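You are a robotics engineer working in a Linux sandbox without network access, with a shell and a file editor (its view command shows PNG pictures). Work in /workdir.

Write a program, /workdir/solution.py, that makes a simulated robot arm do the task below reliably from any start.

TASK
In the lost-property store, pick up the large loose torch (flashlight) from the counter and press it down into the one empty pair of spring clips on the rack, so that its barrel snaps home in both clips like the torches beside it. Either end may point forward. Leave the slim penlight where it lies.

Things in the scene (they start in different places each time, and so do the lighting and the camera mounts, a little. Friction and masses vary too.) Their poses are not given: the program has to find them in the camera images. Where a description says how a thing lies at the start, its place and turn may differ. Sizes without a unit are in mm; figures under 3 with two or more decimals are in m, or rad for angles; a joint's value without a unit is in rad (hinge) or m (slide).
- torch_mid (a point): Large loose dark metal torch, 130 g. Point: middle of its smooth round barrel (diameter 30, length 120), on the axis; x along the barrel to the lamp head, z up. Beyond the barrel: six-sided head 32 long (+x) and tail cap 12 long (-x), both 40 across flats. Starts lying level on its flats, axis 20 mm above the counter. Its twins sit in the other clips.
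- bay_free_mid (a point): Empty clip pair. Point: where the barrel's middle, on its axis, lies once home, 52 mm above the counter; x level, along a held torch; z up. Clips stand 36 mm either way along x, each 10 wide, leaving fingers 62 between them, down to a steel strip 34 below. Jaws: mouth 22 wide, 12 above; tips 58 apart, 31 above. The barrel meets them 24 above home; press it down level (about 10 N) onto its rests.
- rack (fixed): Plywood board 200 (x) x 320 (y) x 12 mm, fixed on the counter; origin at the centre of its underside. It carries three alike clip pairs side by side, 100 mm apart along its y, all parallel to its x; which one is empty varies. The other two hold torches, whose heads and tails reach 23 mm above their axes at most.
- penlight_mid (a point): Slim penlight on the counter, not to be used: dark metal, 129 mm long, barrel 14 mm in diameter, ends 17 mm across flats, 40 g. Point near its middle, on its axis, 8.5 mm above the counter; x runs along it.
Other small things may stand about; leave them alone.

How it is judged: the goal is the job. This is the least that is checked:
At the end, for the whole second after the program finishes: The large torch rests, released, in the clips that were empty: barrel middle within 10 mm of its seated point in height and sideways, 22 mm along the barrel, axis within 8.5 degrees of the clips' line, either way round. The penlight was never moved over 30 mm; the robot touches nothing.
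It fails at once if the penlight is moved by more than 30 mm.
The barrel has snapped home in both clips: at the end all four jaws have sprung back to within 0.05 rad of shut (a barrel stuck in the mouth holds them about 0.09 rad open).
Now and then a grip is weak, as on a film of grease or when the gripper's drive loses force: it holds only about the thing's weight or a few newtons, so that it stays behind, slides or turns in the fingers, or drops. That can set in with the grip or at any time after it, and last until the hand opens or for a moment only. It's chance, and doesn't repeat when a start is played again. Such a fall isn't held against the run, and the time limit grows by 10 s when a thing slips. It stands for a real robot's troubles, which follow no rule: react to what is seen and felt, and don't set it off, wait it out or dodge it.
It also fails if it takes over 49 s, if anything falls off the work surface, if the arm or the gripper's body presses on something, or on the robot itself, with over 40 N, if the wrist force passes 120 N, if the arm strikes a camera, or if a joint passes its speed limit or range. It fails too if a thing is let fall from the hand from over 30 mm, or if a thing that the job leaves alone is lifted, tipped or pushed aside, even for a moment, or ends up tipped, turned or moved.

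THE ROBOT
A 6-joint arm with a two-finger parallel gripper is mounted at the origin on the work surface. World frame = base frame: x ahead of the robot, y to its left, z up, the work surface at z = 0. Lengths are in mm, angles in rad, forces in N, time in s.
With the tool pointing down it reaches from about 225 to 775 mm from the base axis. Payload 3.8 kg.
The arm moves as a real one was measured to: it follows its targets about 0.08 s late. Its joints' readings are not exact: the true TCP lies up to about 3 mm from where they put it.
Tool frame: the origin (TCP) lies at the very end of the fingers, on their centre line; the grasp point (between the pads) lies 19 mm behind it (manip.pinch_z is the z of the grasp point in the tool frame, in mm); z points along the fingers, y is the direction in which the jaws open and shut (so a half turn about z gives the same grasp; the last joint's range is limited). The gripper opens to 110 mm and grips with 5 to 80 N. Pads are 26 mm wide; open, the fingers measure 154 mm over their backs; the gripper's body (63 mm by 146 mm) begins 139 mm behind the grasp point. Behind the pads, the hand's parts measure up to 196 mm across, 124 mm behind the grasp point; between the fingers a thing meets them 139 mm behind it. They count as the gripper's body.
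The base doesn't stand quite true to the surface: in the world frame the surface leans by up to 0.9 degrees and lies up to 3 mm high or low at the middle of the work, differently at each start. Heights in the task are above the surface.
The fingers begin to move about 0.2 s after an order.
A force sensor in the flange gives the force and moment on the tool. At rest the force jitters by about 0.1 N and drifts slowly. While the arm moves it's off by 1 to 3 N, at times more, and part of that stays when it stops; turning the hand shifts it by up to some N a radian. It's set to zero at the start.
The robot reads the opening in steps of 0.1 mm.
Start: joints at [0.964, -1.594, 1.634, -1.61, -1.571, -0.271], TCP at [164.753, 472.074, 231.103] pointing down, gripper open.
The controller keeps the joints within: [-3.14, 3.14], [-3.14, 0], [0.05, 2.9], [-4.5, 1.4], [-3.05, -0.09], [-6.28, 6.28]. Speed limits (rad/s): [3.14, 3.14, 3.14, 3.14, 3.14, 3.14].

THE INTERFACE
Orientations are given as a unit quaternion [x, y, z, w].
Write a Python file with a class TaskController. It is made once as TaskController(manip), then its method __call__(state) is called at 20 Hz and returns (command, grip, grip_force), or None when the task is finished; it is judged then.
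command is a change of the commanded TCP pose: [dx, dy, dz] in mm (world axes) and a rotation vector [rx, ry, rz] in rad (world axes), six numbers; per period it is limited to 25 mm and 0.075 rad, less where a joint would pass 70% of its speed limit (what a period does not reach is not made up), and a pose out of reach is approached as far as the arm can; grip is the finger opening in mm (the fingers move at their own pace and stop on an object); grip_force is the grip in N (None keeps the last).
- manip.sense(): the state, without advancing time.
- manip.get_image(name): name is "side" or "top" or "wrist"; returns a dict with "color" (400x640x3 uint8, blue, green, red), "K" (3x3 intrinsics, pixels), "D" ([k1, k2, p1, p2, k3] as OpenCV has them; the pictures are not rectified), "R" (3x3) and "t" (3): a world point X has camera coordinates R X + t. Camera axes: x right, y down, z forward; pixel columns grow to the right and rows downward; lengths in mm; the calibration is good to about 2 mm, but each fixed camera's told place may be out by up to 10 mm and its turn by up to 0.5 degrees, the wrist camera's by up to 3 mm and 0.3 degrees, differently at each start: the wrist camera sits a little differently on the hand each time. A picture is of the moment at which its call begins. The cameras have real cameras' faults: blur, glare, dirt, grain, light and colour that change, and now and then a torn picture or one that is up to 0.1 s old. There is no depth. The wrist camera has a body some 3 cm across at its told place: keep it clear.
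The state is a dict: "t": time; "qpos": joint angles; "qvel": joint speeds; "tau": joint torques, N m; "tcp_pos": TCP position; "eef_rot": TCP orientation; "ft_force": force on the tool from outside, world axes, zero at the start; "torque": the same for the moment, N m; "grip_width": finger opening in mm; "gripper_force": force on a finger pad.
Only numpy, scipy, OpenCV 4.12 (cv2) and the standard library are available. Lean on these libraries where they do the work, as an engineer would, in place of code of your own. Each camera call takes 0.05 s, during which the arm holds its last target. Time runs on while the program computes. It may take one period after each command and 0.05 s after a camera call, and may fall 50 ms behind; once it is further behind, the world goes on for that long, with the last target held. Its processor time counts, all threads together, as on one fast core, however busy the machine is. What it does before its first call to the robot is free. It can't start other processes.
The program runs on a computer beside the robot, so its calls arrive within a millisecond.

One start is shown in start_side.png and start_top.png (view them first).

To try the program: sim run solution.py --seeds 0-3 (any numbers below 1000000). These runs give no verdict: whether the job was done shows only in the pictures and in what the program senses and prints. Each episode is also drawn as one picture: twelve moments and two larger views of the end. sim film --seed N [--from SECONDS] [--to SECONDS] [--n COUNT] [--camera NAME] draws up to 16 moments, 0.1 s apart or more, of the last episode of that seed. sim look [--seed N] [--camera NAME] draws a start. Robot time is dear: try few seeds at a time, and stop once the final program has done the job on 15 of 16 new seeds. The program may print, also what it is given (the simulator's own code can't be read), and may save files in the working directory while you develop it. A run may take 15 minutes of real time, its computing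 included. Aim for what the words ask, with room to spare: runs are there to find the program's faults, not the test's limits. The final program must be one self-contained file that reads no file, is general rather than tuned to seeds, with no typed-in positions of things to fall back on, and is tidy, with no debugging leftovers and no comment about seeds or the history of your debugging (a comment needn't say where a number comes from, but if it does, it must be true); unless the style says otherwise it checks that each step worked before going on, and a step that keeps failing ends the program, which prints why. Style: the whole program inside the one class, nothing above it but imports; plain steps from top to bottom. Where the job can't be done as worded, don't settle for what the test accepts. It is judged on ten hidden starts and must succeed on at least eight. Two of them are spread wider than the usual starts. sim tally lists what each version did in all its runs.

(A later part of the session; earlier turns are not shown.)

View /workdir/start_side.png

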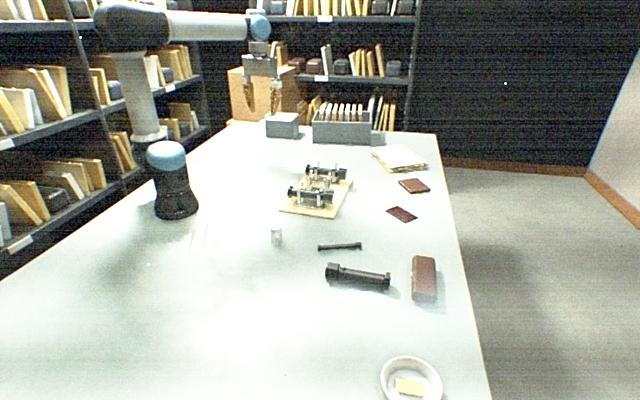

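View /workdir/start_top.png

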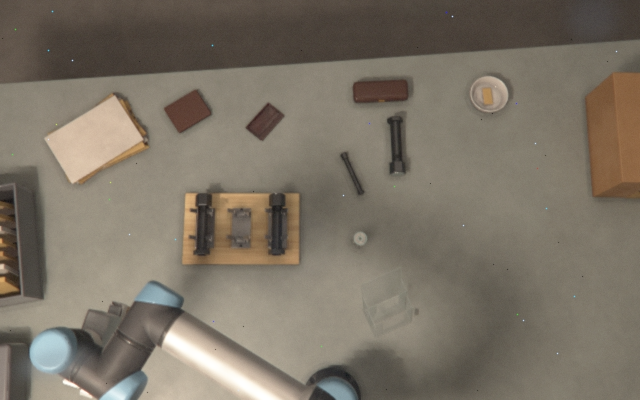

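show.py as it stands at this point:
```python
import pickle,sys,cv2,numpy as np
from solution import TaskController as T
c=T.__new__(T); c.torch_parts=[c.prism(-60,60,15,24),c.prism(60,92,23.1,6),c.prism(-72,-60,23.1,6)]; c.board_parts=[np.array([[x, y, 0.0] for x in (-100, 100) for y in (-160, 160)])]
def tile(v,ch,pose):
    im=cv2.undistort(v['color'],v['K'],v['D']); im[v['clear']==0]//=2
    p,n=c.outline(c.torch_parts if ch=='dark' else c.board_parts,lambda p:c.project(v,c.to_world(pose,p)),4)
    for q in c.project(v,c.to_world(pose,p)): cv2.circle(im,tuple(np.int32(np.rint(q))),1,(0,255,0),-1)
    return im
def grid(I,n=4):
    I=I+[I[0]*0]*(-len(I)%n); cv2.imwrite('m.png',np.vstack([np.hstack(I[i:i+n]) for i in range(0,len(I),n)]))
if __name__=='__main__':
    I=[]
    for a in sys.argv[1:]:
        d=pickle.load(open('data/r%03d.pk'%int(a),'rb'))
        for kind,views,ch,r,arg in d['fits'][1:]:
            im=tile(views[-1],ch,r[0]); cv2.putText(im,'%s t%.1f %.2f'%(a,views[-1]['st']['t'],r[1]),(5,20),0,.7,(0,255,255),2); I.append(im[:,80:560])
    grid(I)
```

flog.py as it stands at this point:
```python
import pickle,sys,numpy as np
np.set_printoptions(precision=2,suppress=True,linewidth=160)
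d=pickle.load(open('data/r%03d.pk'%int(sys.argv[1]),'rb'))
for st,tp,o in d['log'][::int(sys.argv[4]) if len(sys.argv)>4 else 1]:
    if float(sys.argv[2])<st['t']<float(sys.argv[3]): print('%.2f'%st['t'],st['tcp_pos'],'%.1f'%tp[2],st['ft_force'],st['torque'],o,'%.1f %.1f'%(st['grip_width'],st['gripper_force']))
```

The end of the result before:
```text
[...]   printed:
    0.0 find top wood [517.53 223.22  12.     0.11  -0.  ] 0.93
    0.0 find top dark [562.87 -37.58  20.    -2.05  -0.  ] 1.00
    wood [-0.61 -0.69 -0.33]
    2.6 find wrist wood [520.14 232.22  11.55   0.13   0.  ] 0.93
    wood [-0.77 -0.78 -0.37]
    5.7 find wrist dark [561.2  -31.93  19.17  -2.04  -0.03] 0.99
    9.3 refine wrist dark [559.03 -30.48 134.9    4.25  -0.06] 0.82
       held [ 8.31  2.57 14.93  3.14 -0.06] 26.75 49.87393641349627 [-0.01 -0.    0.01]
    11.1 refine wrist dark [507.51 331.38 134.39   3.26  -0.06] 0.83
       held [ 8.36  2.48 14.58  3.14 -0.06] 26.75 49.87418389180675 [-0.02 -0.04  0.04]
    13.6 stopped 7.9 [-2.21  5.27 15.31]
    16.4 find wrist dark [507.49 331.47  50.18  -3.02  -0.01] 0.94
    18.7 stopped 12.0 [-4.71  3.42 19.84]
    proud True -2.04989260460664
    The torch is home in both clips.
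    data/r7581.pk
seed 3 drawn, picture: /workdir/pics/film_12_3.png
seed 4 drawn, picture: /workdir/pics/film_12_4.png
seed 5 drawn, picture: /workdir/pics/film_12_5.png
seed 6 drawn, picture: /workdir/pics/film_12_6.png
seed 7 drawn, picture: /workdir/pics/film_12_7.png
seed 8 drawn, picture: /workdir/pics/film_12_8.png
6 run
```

```bash
cd /workdir; sed -i 's/proud < 6/proud < 8/' solution.py; cat solution.py wrap.txt > dev.py; sim run dev.py --seeds 9-16 | grep -v -e 'find top' -e '^    wood' -e drawn
```

```text
seed 9: ran (21.4 s, 1.6 s of it while the program computed)
  peaks (forces smoothed over 0.04 s; joint_speed as a share of its limit): {'wrist_N': 22.66, 'joint_speed': 0.51}
  printed:
    2.9 find wrist wood [520.27 196.17  10.25   0.13   0.  ] 0.89
    6.1 find wrist dark [ 527.68 -230.25   20.3    -2.08   -0.03] 0.99
    9.7 refine wrist dark [ 527.6  -229.87  134.64    4.2    -0.05] 0.80
       held [ 8.27  0.24 14.63  3.14 -0.05] 26.75 49.946828157117125 [-0.02  0.   -0.02]
    11.8 refine wrist dark [520.27 196.1  134.59   3.26  -0.05] 0.80
       held [ 8.34  0.11 14.71  3.14 -0.05] 26.75 49.94681782511179 [ 0.01 -0.03 -0.06]
    14.2 stopped 8.3 [-3.08 -0.07 14.7 ]
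    17.0 find wrist dark [521.08 196.78  49.7   -3.02  -0.03] 0.96
    19.4 stopped 11.9 [-4.87 -2.27 21.22]
    proud True -2.1302986848494783
    The torch is home in both clips.
    data/r20274.pk
seed 10: ran (23.15 s, 1.6 s of it while the program computed)
  peaks (forces smoothed over 0.04 s; joint_speed as a share of its limit): {'wrist_N': 20.83, 'joint_speed': 0.27}
  printed:
    3.0 find wrist wood [586.55 189.91  10.53  -0.13   0.  ] 0.92
    7.2 find wrist dark [ 452.98 -393.28   16.77   -0.23    0.04] 0.99
    10.8 refine wrist dark [ 453.99 -389.77  134.71   -0.24    0.04] 0.85
       held [-7.79  3.63 14.72  0.    0.04] 26.75 49.94017484728829 [-0.05  0.06 -0.01]
    13.9 refine wrist dark [599.07 289.13 135.87  -0.14   0.03] 0.85
       held [-7.66  3.63 16.05  0.    0.02] 26.75 49.9400513425644 [-0.02  0.04 -0.02]
    16.2 stopped 10.1 [-1.67 -2.21 14.02]
    19.0 find wrist dark [599.53 287.33  51.72  -0.13   0.02] 0.97
    21.1 stopped 15.8 [-1.48  2.39 17.64]
    proud True 1.7903652961782655
    The torch is home in both clips.
    data/r99040.pk
seed 11: ran (19.85 s, 1.6 s of it while the program computed)
  peaks (forces smoothed over 0.04 s; joint_speed as a share of its limit): {'wrist_N': 20.98, 'joint_speed': 0.31}
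  printed:
    3.4 find wrist wood [577.79 150.54   5.42  -0.17  -0.  ] 0.89
    5.6 find wrist dark [ 479.55 -163.44   15.24    2.16   -0.02] 0.99
    9.3 refine wrist dark [ 479.2  -162.2   134.89    2.15   -0.01] 0.73
       held [ 6.78  0.4  14.92  3.14 -0.01] 26.75 50.018205400847364 [-0.05 -0.02 -0.01]
    10.6 refine wrist dark [560.51  52.07 135.18   2.97  -0.01] 0.74
       held [ 6.9   0.35 15.36  3.14 -0.  ] 26.75 50.01822962454753 [-0.03 -0.03 -0.01]
    12.9 stopped 10.5 [-2.99  3.95 14.95]
    15.7 find wrist dark [561.36  52.4   46.4    2.96  -0.02] 0.92
    17.8 stopped 16.1 [-4.28  1.36 19.63]
    proud True 2.118156887490514
    The torch is home in both clips.
    data/r60498.pk
seed 12: ran (22.82 s, 1.62 s of it while the program computed)
  peaks (forces smoothed over 0.04 s; joint_speed as a share of its limit): {'wrist_N': 23.01, 'joint_speed': 0.24}
  printed:
    3.0 find wrist wood [596.33 237.    13.     3.03   0.  ] 0.90
    6.8 find wrist dark [ 469.11 -387.98   24.26    1.53   -0.01] 0.98
    10.4 refine wrist dark [ 471.2  -386.63  135.12    1.53   -0.01] 0.74
       held [ 6.58  2.05 15.13  3.14 -0.01] 26.75 49.859649877325865 [-0.09  0.08 -0.05]
    13.2 refine wrist dark [596.33 236.99 134.63   3.03  -0.01] 0.74
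       held [ 6.67  2.02 14.78  3.14 -0.01] 26.75 49.85971386442543 [-0.08 -0.04 -0.02]
    15.6 stopped 8.5 [-2.72  0.31 14.87]
    18.4 find wrist dark [597.33 236.49  52.7    3.02  -0.01] 0.93
    20.8 stopped 11.4 [-4.62  1.7  21.25]
    proud True -2.56132824413433
    The torch is home in both clips.
    data/r96326.pk
seed 13: ran (21.73 s, 1.58 s of it while the program computed)
  peaks (forces smoothed over 0.04 s; joint_speed as a share of its limit): {'wrist_N': 23.04, 'joint_speed': 0.37}
  printed:
    3.0 find wrist wood [619.39 277.54  12.42  -0.08  -0.  ] 0.87
    6.3 find wrist dark [ 551.68 -157.56   18.81   -2.71   -0.03] 1.00
    10.0 refine wrist dark [ 551.26 -157.97  134.64    3.57   -0.04] 0.81
       held [ 7.47 -0.26 14.68  3.14 -0.04] 26.75 49.925575302913785 [-0.   -0.02  0.03]
    12.1 refine wrist dark [619.46 277.47 134.36   3.05  -0.05] 0.80
       held [ 7.68 -0.35 14.59  3.14 -0.05] 26.75 49.925627679767786 [-0.01 -0.03  0.05]
    14.6 stopped 8.2 [ 0.58  0.81 14.6 ]
    17.3 find wrist dark [620.4  277.06  52.82   3.06  -0.03] 0.95
    19.7 stopped 12.2 [-2.13  2.02 19.49]
    proud True -1.8373202880675024
    The torch is home in both clips.
    data/r19391.pk
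seed 14: ran (21.91 s, 1.56 s of it while the program computed)
  peaks (forces smoothed over 0.04 s; joint_speed as a share of its limit): {'wrist_N': 22.75, 'joint_speed': 0.36}
  printed:
    2.6 find wrist wood [538.54 218.71  10.    -2.98   0.  ] 0.87
    6.2 find wrist dark [ 512.06 -229.83   20.5     0.63    0.02] 1.00
    9.9 refine wrist dark [ 511.56 -228.85  135.33    0.63    0.01] 0.84
       held [-7.81  1.05 15.37  0.    0.01] 26.75 50.0052418053383 [-0.04  0.03 -0.  ]
    12.3 refine wrist dark [522.77 317.37 135.29   0.15   0.01] 0.84
       held [-7.74  0.93 15.49  0.    0.01] 26.75 50.005222743493505 [-0.01  0.01 -0.  ]
    14.8 stopped 8.6 [-2.57 -1.76 15.25]
    17.5 find wrist dark [523.82 317.13  49.58   0.15   0.01] 0.94
    19.9 stopped 12.5 [-4.75 -0.38 19.21]
    proud True -1.4681077070637016
    The torch is home in both clips.
    data/r22819.pk
seed 15: ran (21.56 s, 1.61 s of it while the program computed)
  peaks (forces smoothed over 0.04 s; joint_speed as a share of its limit): {'wrist_N': 22.24, 'joint_speed': 0.53}
  printed:
    3.0 find wrist wood [544.86 107.17  10.19   2.97   0.  ] 0.90
    6.4 find wrist dark [ 614.8  -255.57   14.17    0.99    0.03] 0.93
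    10.0 refine wrist dark [ 612.02 -251.47  136.47    0.97    0.01] 0.86
       held [-6.11  4.57 16.49  0.    0.01] 26.75 49.9365194683196 [-0.04  0.    0.01]
    12.1 refine wrist dark [561.6  205.69 136.81  -0.18   0.01] 0.86
       held [-6.01  4.46 16.94  0.    0.01] 26.75 49.935724387614755 [0.06 0.03 0.07]
    14.4 stopped 11.2 [-2.32 -4.83 14.93]
    17.1 find wrist dark [561.37 203.53  52.33  -0.17   0.02] 0.95
    19.6 stopped 12.8 [-1.78  0.73 21.24]
    proud True -1.1522071655262778
    The torch is home in both clips.
    data/r61625.pk
seed 16: ran (21.44 s, 1.64 s of it while the program computed)
  peaks (forces smoothed over 0.04 s; joint_speed as a share of its limit): {'wrist_N': 22.73, 'joint_speed': 0.58}
  printed:
    3.5 find wrist wood [602.96  66.73  14.01   3.09   0.  ] 0.90
    6.5 find wrist dark [ 442.45 -282.79   25.04    1.      0.03] 0.98
    10.1 refine wrist dark [ 441.33 -280.93  134.79    0.99    0.04] 0.85
       held [-7.03  1.92 14.84  0.    0.04] 26.75 49.89156174699019 [-0.07  0.03  0.01]
    12.0 refine wrist dark [602.87  66.85 135.15  -0.06   0.03] 0.85
       held [-7.    1.96 15.36  0.    0.03] 26.75 49.89118081306515 [0.03 0.14 0.08]
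    14.3 stopped 9.4 [-4.75  3.75 15.44]
    17.1 find wrist dark [603.68  67.39  54.45  -0.05   0.03] 0.95
    19.4 stopped 12.5 [-6.29  1.58 19.24]
    proud True -1.4992799365353164
    The torch is home in both clips.
    data/r2958.pk
8 run
```

```bash
cd /workdir; cat > inj.txt <<'E'

Logged = TaskController
class TaskController(Logged):
    t0=None
    def __call__(s, st):
        r = super().__call__(st)
        if r is None: return r
        p=st['tcp_pos']
        if s.t0 is None and s.holding:
            d=np.linalg.norm(p[:2]-s.bay[:2]); e=np.linalg.norm(p[:2]-s.clear_spot[:2])
            if eval(COND): s.t0=st['t']; print('INJECT',s.t0,p)
        if s.t0 is not None and st['t']<s.t0+DUR and s.opening==0:
            r=(r[0],WIDTH,r[2])
        return r
E
cat > inj.sh <<'E'
# name seed cond dur width
(cat solution.py wrap.txt inj.txt; echo "COND='$3'; DUR=$4; WIDTH=$5") > dev_$1.py
sim run dev_$1.py --seeds $2 | grep -v -e '^    wood'
E
bash inj.sh a 14 'e>20' 0.3 36; bash inj.sh b 13 'd<220' 0.3 36;  bash inj.sh c 9 'd<30 and p[2]<80' 2.5 29.85; bash inj.sh d 4 'p[2]>30' 1.5 29.93
```

```text
seed 14: ran (32.66 s, 2.71 s of it while the program computed)
  peaks (forces smoothed over 0.04 s; joint_speed as a share of its limit): {'wrist_N': 23.41, 'joint_speed': 0.36}
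  printed:
    0.0 find top wood [529.57 224.62  12.    -2.99   0.  ] 0.92
    0.0 find top dark [ 510.83 -219.98   20.      0.63    0.  ] 1.00
    2.6 find wrist wood [538.48 218.66  10.05  -2.98   0.  ] 0.87
    6.2 find wrist dark [ 512.06 -229.82   20.48    0.63    0.02] 1.00
    9.8 refine wrist dark [ 511.55 -228.85  135.32    0.63    0.01] 0.84
       held [-7.83  1.05 15.36  0.    0.01] 26.75 50.00488412071718 [-0.04  0.03 -0.  ]
    INJECT 10.2917 [ 518.77 -208.52  119.79]
       held None 0.428 0.0 [-0.   -0.01 -0.  ]
    The torch fell on the way.
    14.5 find wrist dark [ 500.69 -120.23   18.93    0.46    0.03] 0.96
    14.5 find wrist dark [ 500.8  -119.78   20.84    0.46    0.02] 0.98
    14.5 find wrist dark [ 501.04 -118.83   24.69    0.47   -0.01] 0.95
    17.4 find wrist dark [ 498.07 -120.5    20.02    0.47    0.01] 0.89
    21.0 refine wrist dark [ 498.02 -120.52  134.56    0.46    0.02] 0.82
       held [-8.02  1.01 14.6   0.    0.02] 26.75 49.9689775898878 [-0.04  0.01  0.01]
    23.1 refine wrist dark [522.81 317.43 135.05   0.15   0.01] 0.82
       held [-7.88  0.98 15.25  0.    0.01] 26.75 49.968794050219 [-0.01  0.   -0.02]
    25.5 stopped 8.6 [-3.05 -1.6  15.32]
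    28.2 find wrist dark [523.75 317.14  49.35   0.16   0.01] 0.94
    30.6 stopped 12.5 [-4.59 -0.41 19.33]
    proud True -1.4863180091275439
    The torch is home in both clips.
    data/r22798.pk
seed 14 drawn, picture: /workdir/pics/film_21_14.png
1 run
seed 13: ran (26.34 s, 4.94 s of it while the program computed)
  peaks (forces smoothed over 0.04 s; joint_speed as a share of its limit): {'wrist_N': 3.62, 'joint_speed': 0.41}
  printed:
    0.0 find top wood [626.85 284.78  12.    -0.1   -0.  ] 0.91
    0.0 find top dark [ 560.95 -149.89   20.     -2.72    0.  ] 1.00
    3.1 find wrist wood [619.39 277.55  12.47  -0.08  -0.  ] 0.87
    6.3 find wrist dark [ 551.67 -157.58   18.78   -2.71   -0.03] 1.00
    9.9 refine wrist dark [ 551.3  -157.95  134.69    3.57   -0.04] 0.81
       held [ 7.54 -0.24 14.73  3.14 -0.04] 26.75 49.926495075342245 [-0.   -0.02  0.03]
    INJECT 11.05 [578.7   61.39 119.91]
       held None 0.428 0.0 [-0.01 -0.01  0.05]
    The torch fell on the way.
    13.5 find wrist dark [732.8  267.3   14.7   -1.66  -0.04] 0.30
    13.5 find wrist dark [723.85 255.6   55.04   1.48   0.01] 0.29
    13.5 find wrist dark [719.32 280.24  88.89   1.49  -0.04] 0.33
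    17.3 find wrist dark [676.14 227.49  75.53  -1.43  -0.07] 0.39
    17.3 refine wrist dark [673.13 232.11  64.4   -1.45   0.19] 0.33
    17.3 refine wrist dark [677.88 231.56  90.35  -1.46  -0.36] 0.38
    17.3 refine wrist dark [678.95 222.6   93.9   -1.46   0.03] 0.27
    17.3 refine wrist dark [673.05 235.43  48.39  -1.43  -0.22] 0.42
    22.2 find top wood [626.68 284.74  12.    -0.1   -0.  ] 0.92
    22.2 find top dark [ 65.08 -15.72  20.    -1.72   0.  ] 0.52
    22.2 find top wood [626.73 284.72  12.    -0.1   -0.  ] 0.92
    22.2 find top dark [ 66.77 -13.29  20.    -1.67   0.  ] 0.59
    22.2 find top wood [626.82 284.76  12.    -0.1   -0.  ] 0.92
    22.2 find top dark [ 65.29 -17.1   20.    -1.72   0.  ] 0.57
    Giving up: the top camera does not show both the rack and the loose torch.
    data/r19387.pk
seed 13 drawn, picture: /workdir/pics/film_22_13.png
1 run
seed 9: ran (22.52 s, 1.47 s of it while the program computed)
  peaks (forces smoothed over 0.04 s; joint_speed as a share of its limit): {'wrist_N': 21.88, 'joint_speed': 0.51}
  printed:
    0.0 find top wood [524.91 198.95  12.     0.11  -0.  ] 0.93
    0.0 find top dark [ 536.16 -226.36   20.     -2.1    -0.  ] 1.00
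    2.9 find wrist wood [520.28 196.18  10.26   0.13   0.  ] 0.89
    6.0 find wrist dark [ 527.69 -230.23   20.3    -2.08   -0.03] 0.99
    9.6 refine wrist dark [ 526.8  -230.19  137.73    4.18   -0.06] 0.75
       held [ 7.59  0.79 17.73  3.14 -0.06] 24.823999999999998 49.95804100421083 [-0.02  0.01 -0.02]
    11.7 refine wrist dark [520.39 196.14 138.27   3.25  -0.09] 0.76
       held [ 7.78  0.67 18.39  3.14 -0.09] 24.823999999999998 49.958249588962644 [ 0.01 -0.03 -0.06]
    INJECT 12.2 [512.46 194.49  78.64]
    17.4 find wrist dark [521.54 196.91  72.76  -3.02  -0.03] 0.85
    20.5 stopped 9.5 [-4.69 -2.82 19.57]
    proud True -4.454769798492748
    The torch is home in both clips.
    data/r20275.pk
seed 9 drawn, picture: /workdir/pics/film_23_9.png
1 run
seed 4: ran (31.48 s, 2.28 s of it while the program computed)
  peaks (forces smoothed over 0.04 s; joint_speed as a share of its limit): {'wrist_N': 21.74, 'joint_speed': 0.29}
  printed:
    0.0 find top wood [553.03 110.78  12.    -0.18   0.  ] 0.93
    0.0 find top dark [ 589.65 -225.12   20.     -0.49    0.  ] 1.00
    3.2 find wrist wood [566.85 113.4   10.85   2.99  -0.  ] 0.91
    5.9 find wrist dark [ 604.58 -226.78   19.5    -0.47    0.02] 0.99
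    INJECT 9.0167 [ 611.34 -230.19   36.87]
    9.6 refine wrist dark [ 604.39 -232.99  130.23   -0.43    0.27] 0.42
    9.6 refine wrist dark [ 606.26 -232.42  127.43   -0.47   -1.35] 0.12
    9.6 refine wrist dark [ 605.37 -225.12  123.71   -0.46   -1.17] 0.22
    9.6 refine wrist dark [ 605.8  -229.85  127.76   -0.51   -1.03] 0.21
    9.6 refine wrist dark [ 611.78 -228.87  127.83   -0.51   -0.86] 0.28
    9.6 refine wrist dark [ 608.85 -227.76  129.12   -0.44   -0.67] 0.16
    9.6 refine wrist dark [ 604.43 -232.19  129.19   -0.36   -0.32] 0.30
    9.6 refine wrist dark [ 604.05 -231.76  131.59   -0.39   -0.09] 0.30
    9.6 refine wrist dark [ 603.85 -233.74  129.31   -0.42    0.27] 0.45
    9.6 refine wrist dark [ 606.59 -231.68  141.7    -0.46    0.41] 0.37
    9.6 refine wrist dark [ 604.06 -232.5   135.5    -0.47    0.55] 0.48
    9.6 refine wrist dark [ 602.33 -232.59  132.94   -0.48    0.69] 0.54
    9.6 refine wrist dark [ 606.38 -232.38  140.48   -0.5     0.76] 0.50
    9.6 refine wrist dark [ 604.84 -234.4   141.41   -0.46    1.15] 0.45
    9.6 refine wrist dark [ 606.34 -228.21  143.56   -0.48    1.15] 0.22
    9.6 refine wrist dark [ 608.02 -233.61  142.69   -0.48    1.46] 0.36
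       held [-7.46 -6.18 12.82  0.    0.69] 29.96 0.0 [ 0.09 -0.04  0.03]
    The torch sits badly in the fingers: laying it down for a new grip.
    16.7 find wrist dark [ 571.58 -272.4    19.62   -0.45    0.03] 0.96
    20.4 refine wrist dark [ 573.9  -265.16  136.07   -0.46    0.02] 0.80
       held [-9.12  1.62 16.1   0.    0.02] 26.75 49.941153578984085 [ 0.09 -0.03  0.04]
    22.2 refine wrist dark [566.77 113.46 135.89  -0.17   0.02] 0.80
       held [-9.09  1.6  16.03  0.    0.02] 26.75 49.94099974006531 [ 0.06 -0.    0.02]
    24.6 stopped 9.2 [-0.91  2.63 15.17]
    27.4 find wrist dark [566.96 112.73  49.79  -0.16   0.03] 0.93
    29.5 stopped 15.6 [-2.42  4.47 19.68]
    proud True 1.550164597304601
    The torch is home in both clips.
    data/r66849.pk
seed 4 drawn, picture: /workdir/pics/film_24_4.png
1 run
```

```bash
cd /workdir; python3 - <<'E'
import pickle
from show import *
I=[]
for n,ts in ((19387,(13.5,17.3)),(66849,(9.6,)),(20275,(9.6,17.4)),(22798,(14.5,17.4))):
    d=pickle.load(open('data/r%d.pk'%n,'rb'))
    for t in ts:
        F=[f for f in d['fits'] if abs(f[1][-1]['st']['t']-t)<.3]; f=max(F,key=lambda f:f[3][1])
        for v in f[1]: I.append(tile(v,'dark',f[3][0]))
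grid(I[:9],3)
E
sim film --seed 4 --from 8.5 --to 15 --n 12; python3 flog.py 20275 7.5 9.5 1
```

View /workdir/m.png

```text
picture: /workdir/pics/part_0_4.png
7.55 [ 523.79 -237.22   49.96] 40.5 [-0.58 -0.23  0.14] [-0.02  0.01 -0.  ] 50.0 50.0 0.0
7.60 [ 523.79 -237.21   45.96] 36.5 [-0.68 -0.4   0.03] [-0.02  0.01 -0.01] 50.0 50.0 0.0
7.65 [ 523.79 -237.22   41.96] 32.5 [-0.45 -0.84  0.31] [-0.  0. -0.] 50.0 50.0 0.0
7.70 [ 523.78 -237.22   37.96] 28.5 [-0.36 -0.45  0.26] [-0.01 -0.   -0.  ] 50.0 50.0 0.0
7.75 [ 523.79 -237.22   33.96] 24.5 [-0.54 -0.31  0.33] [-0.01 -0.   -0.01] 50.0 50.0 0.0
7.80 [ 523.79 -237.21   29.96] 20.5 [-0.21 -0.31 -0.54] [-0.01  0.   -0.01] 50.0 50.0 0.0
7.85 [ 523.79 -237.21   25.96] 16.5 [ 0.29 -0.25 -0.81] [-0.01 -0.   -0.02] 50.0 50.0 0.0
7.90 [ 523.79 -237.21   21.96] 13.5 [-0.1  -0.06 -0.38] [-0.02  0.01 -0.01] 50.0 50.0 0.0
7.95 [ 523.76 -237.2    18.05] 12.3 [ 0.13 -0.4  -0.41] [-0.01  0.01  0.  ] 50.0 50.0 0.0
8.00 [ 523.66 -237.13   14.79] 11.0 [-0.37 -0.42 -1.05] [-0.02  0.01  0.  ] 50.0 50.0 0.0
8.05 [ 523.64 -237.12   12.77] 9.8 [ 0.26 -0.78 -0.76] [-0.    0.01 -0.01] 50.0 50.0 0.0
8.10 [ 523.69 -237.15   11.38] 8.5 [-0.43 -1.01 -0.15] [-0.02 -0.   -0.01] 50.0 50.0 0.0
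8.15 [ 523.74 -237.19   10.16] 7.3 [-0.31 -0.36  0.08] [-0.02  0.    0.01] 50.0 50.0 0.0
8.20 [ 523.76 -237.2     8.94] 6.0 [-0.35 -0.73 -0.13] [-0.01  0.   -0.01] 50.0 50.0 0.0
8.25 [ 523.77 -237.21    7.71] 5.5 [-0.04 -0.71  0.58] [-0.02  0.01  0.  ] 50.0 50.0 0.0
8.30 [ 523.76 -237.2     6.54] 5.5 [-0.21 -0.58 -0.39] [-0.01  0.02 -0.01] 0 50.0 0.0
8.35 [ 523.71 -237.16    5.77] 5.5 [-0.77 -0.74 -0.35] [-0.02  0.01  0.  ] 0 50.0 0.0
8.40 [ 523.71 -237.16    5.51] 5.5 [-0.49 -0.39 -0.32] [-0.01  0.   -0.02] 0 50.0 0.0
8.45 [ 523.74 -237.19    5.48] 5.5 [-0.4  -0.52 -0.09] [-0.02  0.01 -0.01] 0 50.0 0.0
8.50 [ 523.76 -237.2     5.49] 5.5 [-0.68 -0.48  0.03] [-0.02 -0.   -0.  ] 0 50.0 0.0
8.55 [ 523.77 -237.21    5.51] 5.5 [-0.52 -0.83  0.11] [-0.01  0.01 -0.  ] 0 40.9 0.0
8.60 [ 523.77 -237.2     5.52] 5.5 [-0.2  -0.61 -0.57] [-0.05 -0.05 -0.  ] 0 26.8 50.0
8.65 [ 523.76 -237.2     5.5 ] 5.5 [-0.89 -0.52 -0.11] [-0.02  0.01 -0.01] 0 26.8 50.0
8.70 [ 523.76 -237.2     5.5 ] 5.5 [-0.76 -0.55 -0.4 ] [-0.02 -0.01  0.01] 0 26.8 50.0
8.75 [ 523.76 -237.2     5.5 ] 7.2 [-0.71 -0.68 -0.14] [-0.02  0.   -0.01] 0 26.8 50.0
8.80 [ 523.68 -237.13    5.62] 12.1 [-0.84 -0.53 -1.7 ] [-0.01 -0.   -0.  ] 0 26.8 49.9
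8.85 [ 523.5  -237.01    6.84] 19.9 [-0.25 -0.61 -3.37] [-0.    0.04 -0.01] 0 26.8 49.9
8.90 [ 523.34 -236.89   10.51] 30.2 [ 0.87 -0.06 -4.06] [ 0.01  0.03 -0.02] 0 26.8 49.9
8.95 [ 523.29 -236.87   17.11] 42.5 [-0.85 -0.11 -4.78] [-0.01  0.03  0.01] 0 26.8 49.9
9.00 [ 523.36 -236.91   26.42] 55.9 [-0.48 -0.13 -3.46] [-0.02  0.03 -0.  ] 0 27.3 14.2
9.05 [ 523.46 -236.99   37.86] 69.7 [-0.25 -1.4  -4.69] [ 0.02 -0.08 -0.  ] 0 25.5 52.0
9.10 [ 523.59 -237.07   50.76] 83.1 [-1.39 -0.99 -3.1 ] [-0.    0.01 -0.01] 0 24.8 50.0
9.15 [ 523.73 -237.17   64.39] 95.3 [-0.56 -0.06 -1.45] [-0.01  0.   -0.02] 0 24.8 50.0
9.20 [ 523.85 -237.25   77.91] 105.6 [-0.65 -0.53 -1.3 ] [-0.01  0.01 -0.01] 0 24.8 50.0
9.25 [ 523.95 -237.32   90.55] 113.4 [-0.87 -1.38 -0.64] [-0.01  0.01 -0.  ] 0 24.8 50.0
9.30 [ 524.02 -237.37  101.57] 118.3 [-0.32 -0.37 -0.87] [-0.01  0.01 -0.  ] 0 24.8 50.0
9.35 [ 524.08 -237.41  110.31] 120.0 [-0.46 -0.41 -0.39] [-0.02  0.01 -0.02] 0 24.8 50.0
9.40 [ 524.11 -237.44  116.28] 120.0 [-0.36 -0.33  0.07] [-0. -0. -0.] 0 24.8 50.0
9.45 [ 524.1  -237.43  119.29] 120.0 [-0.63 -0.9  -0.63] [-0.02  0.01 -0.02] 0 24.8 50.0
```

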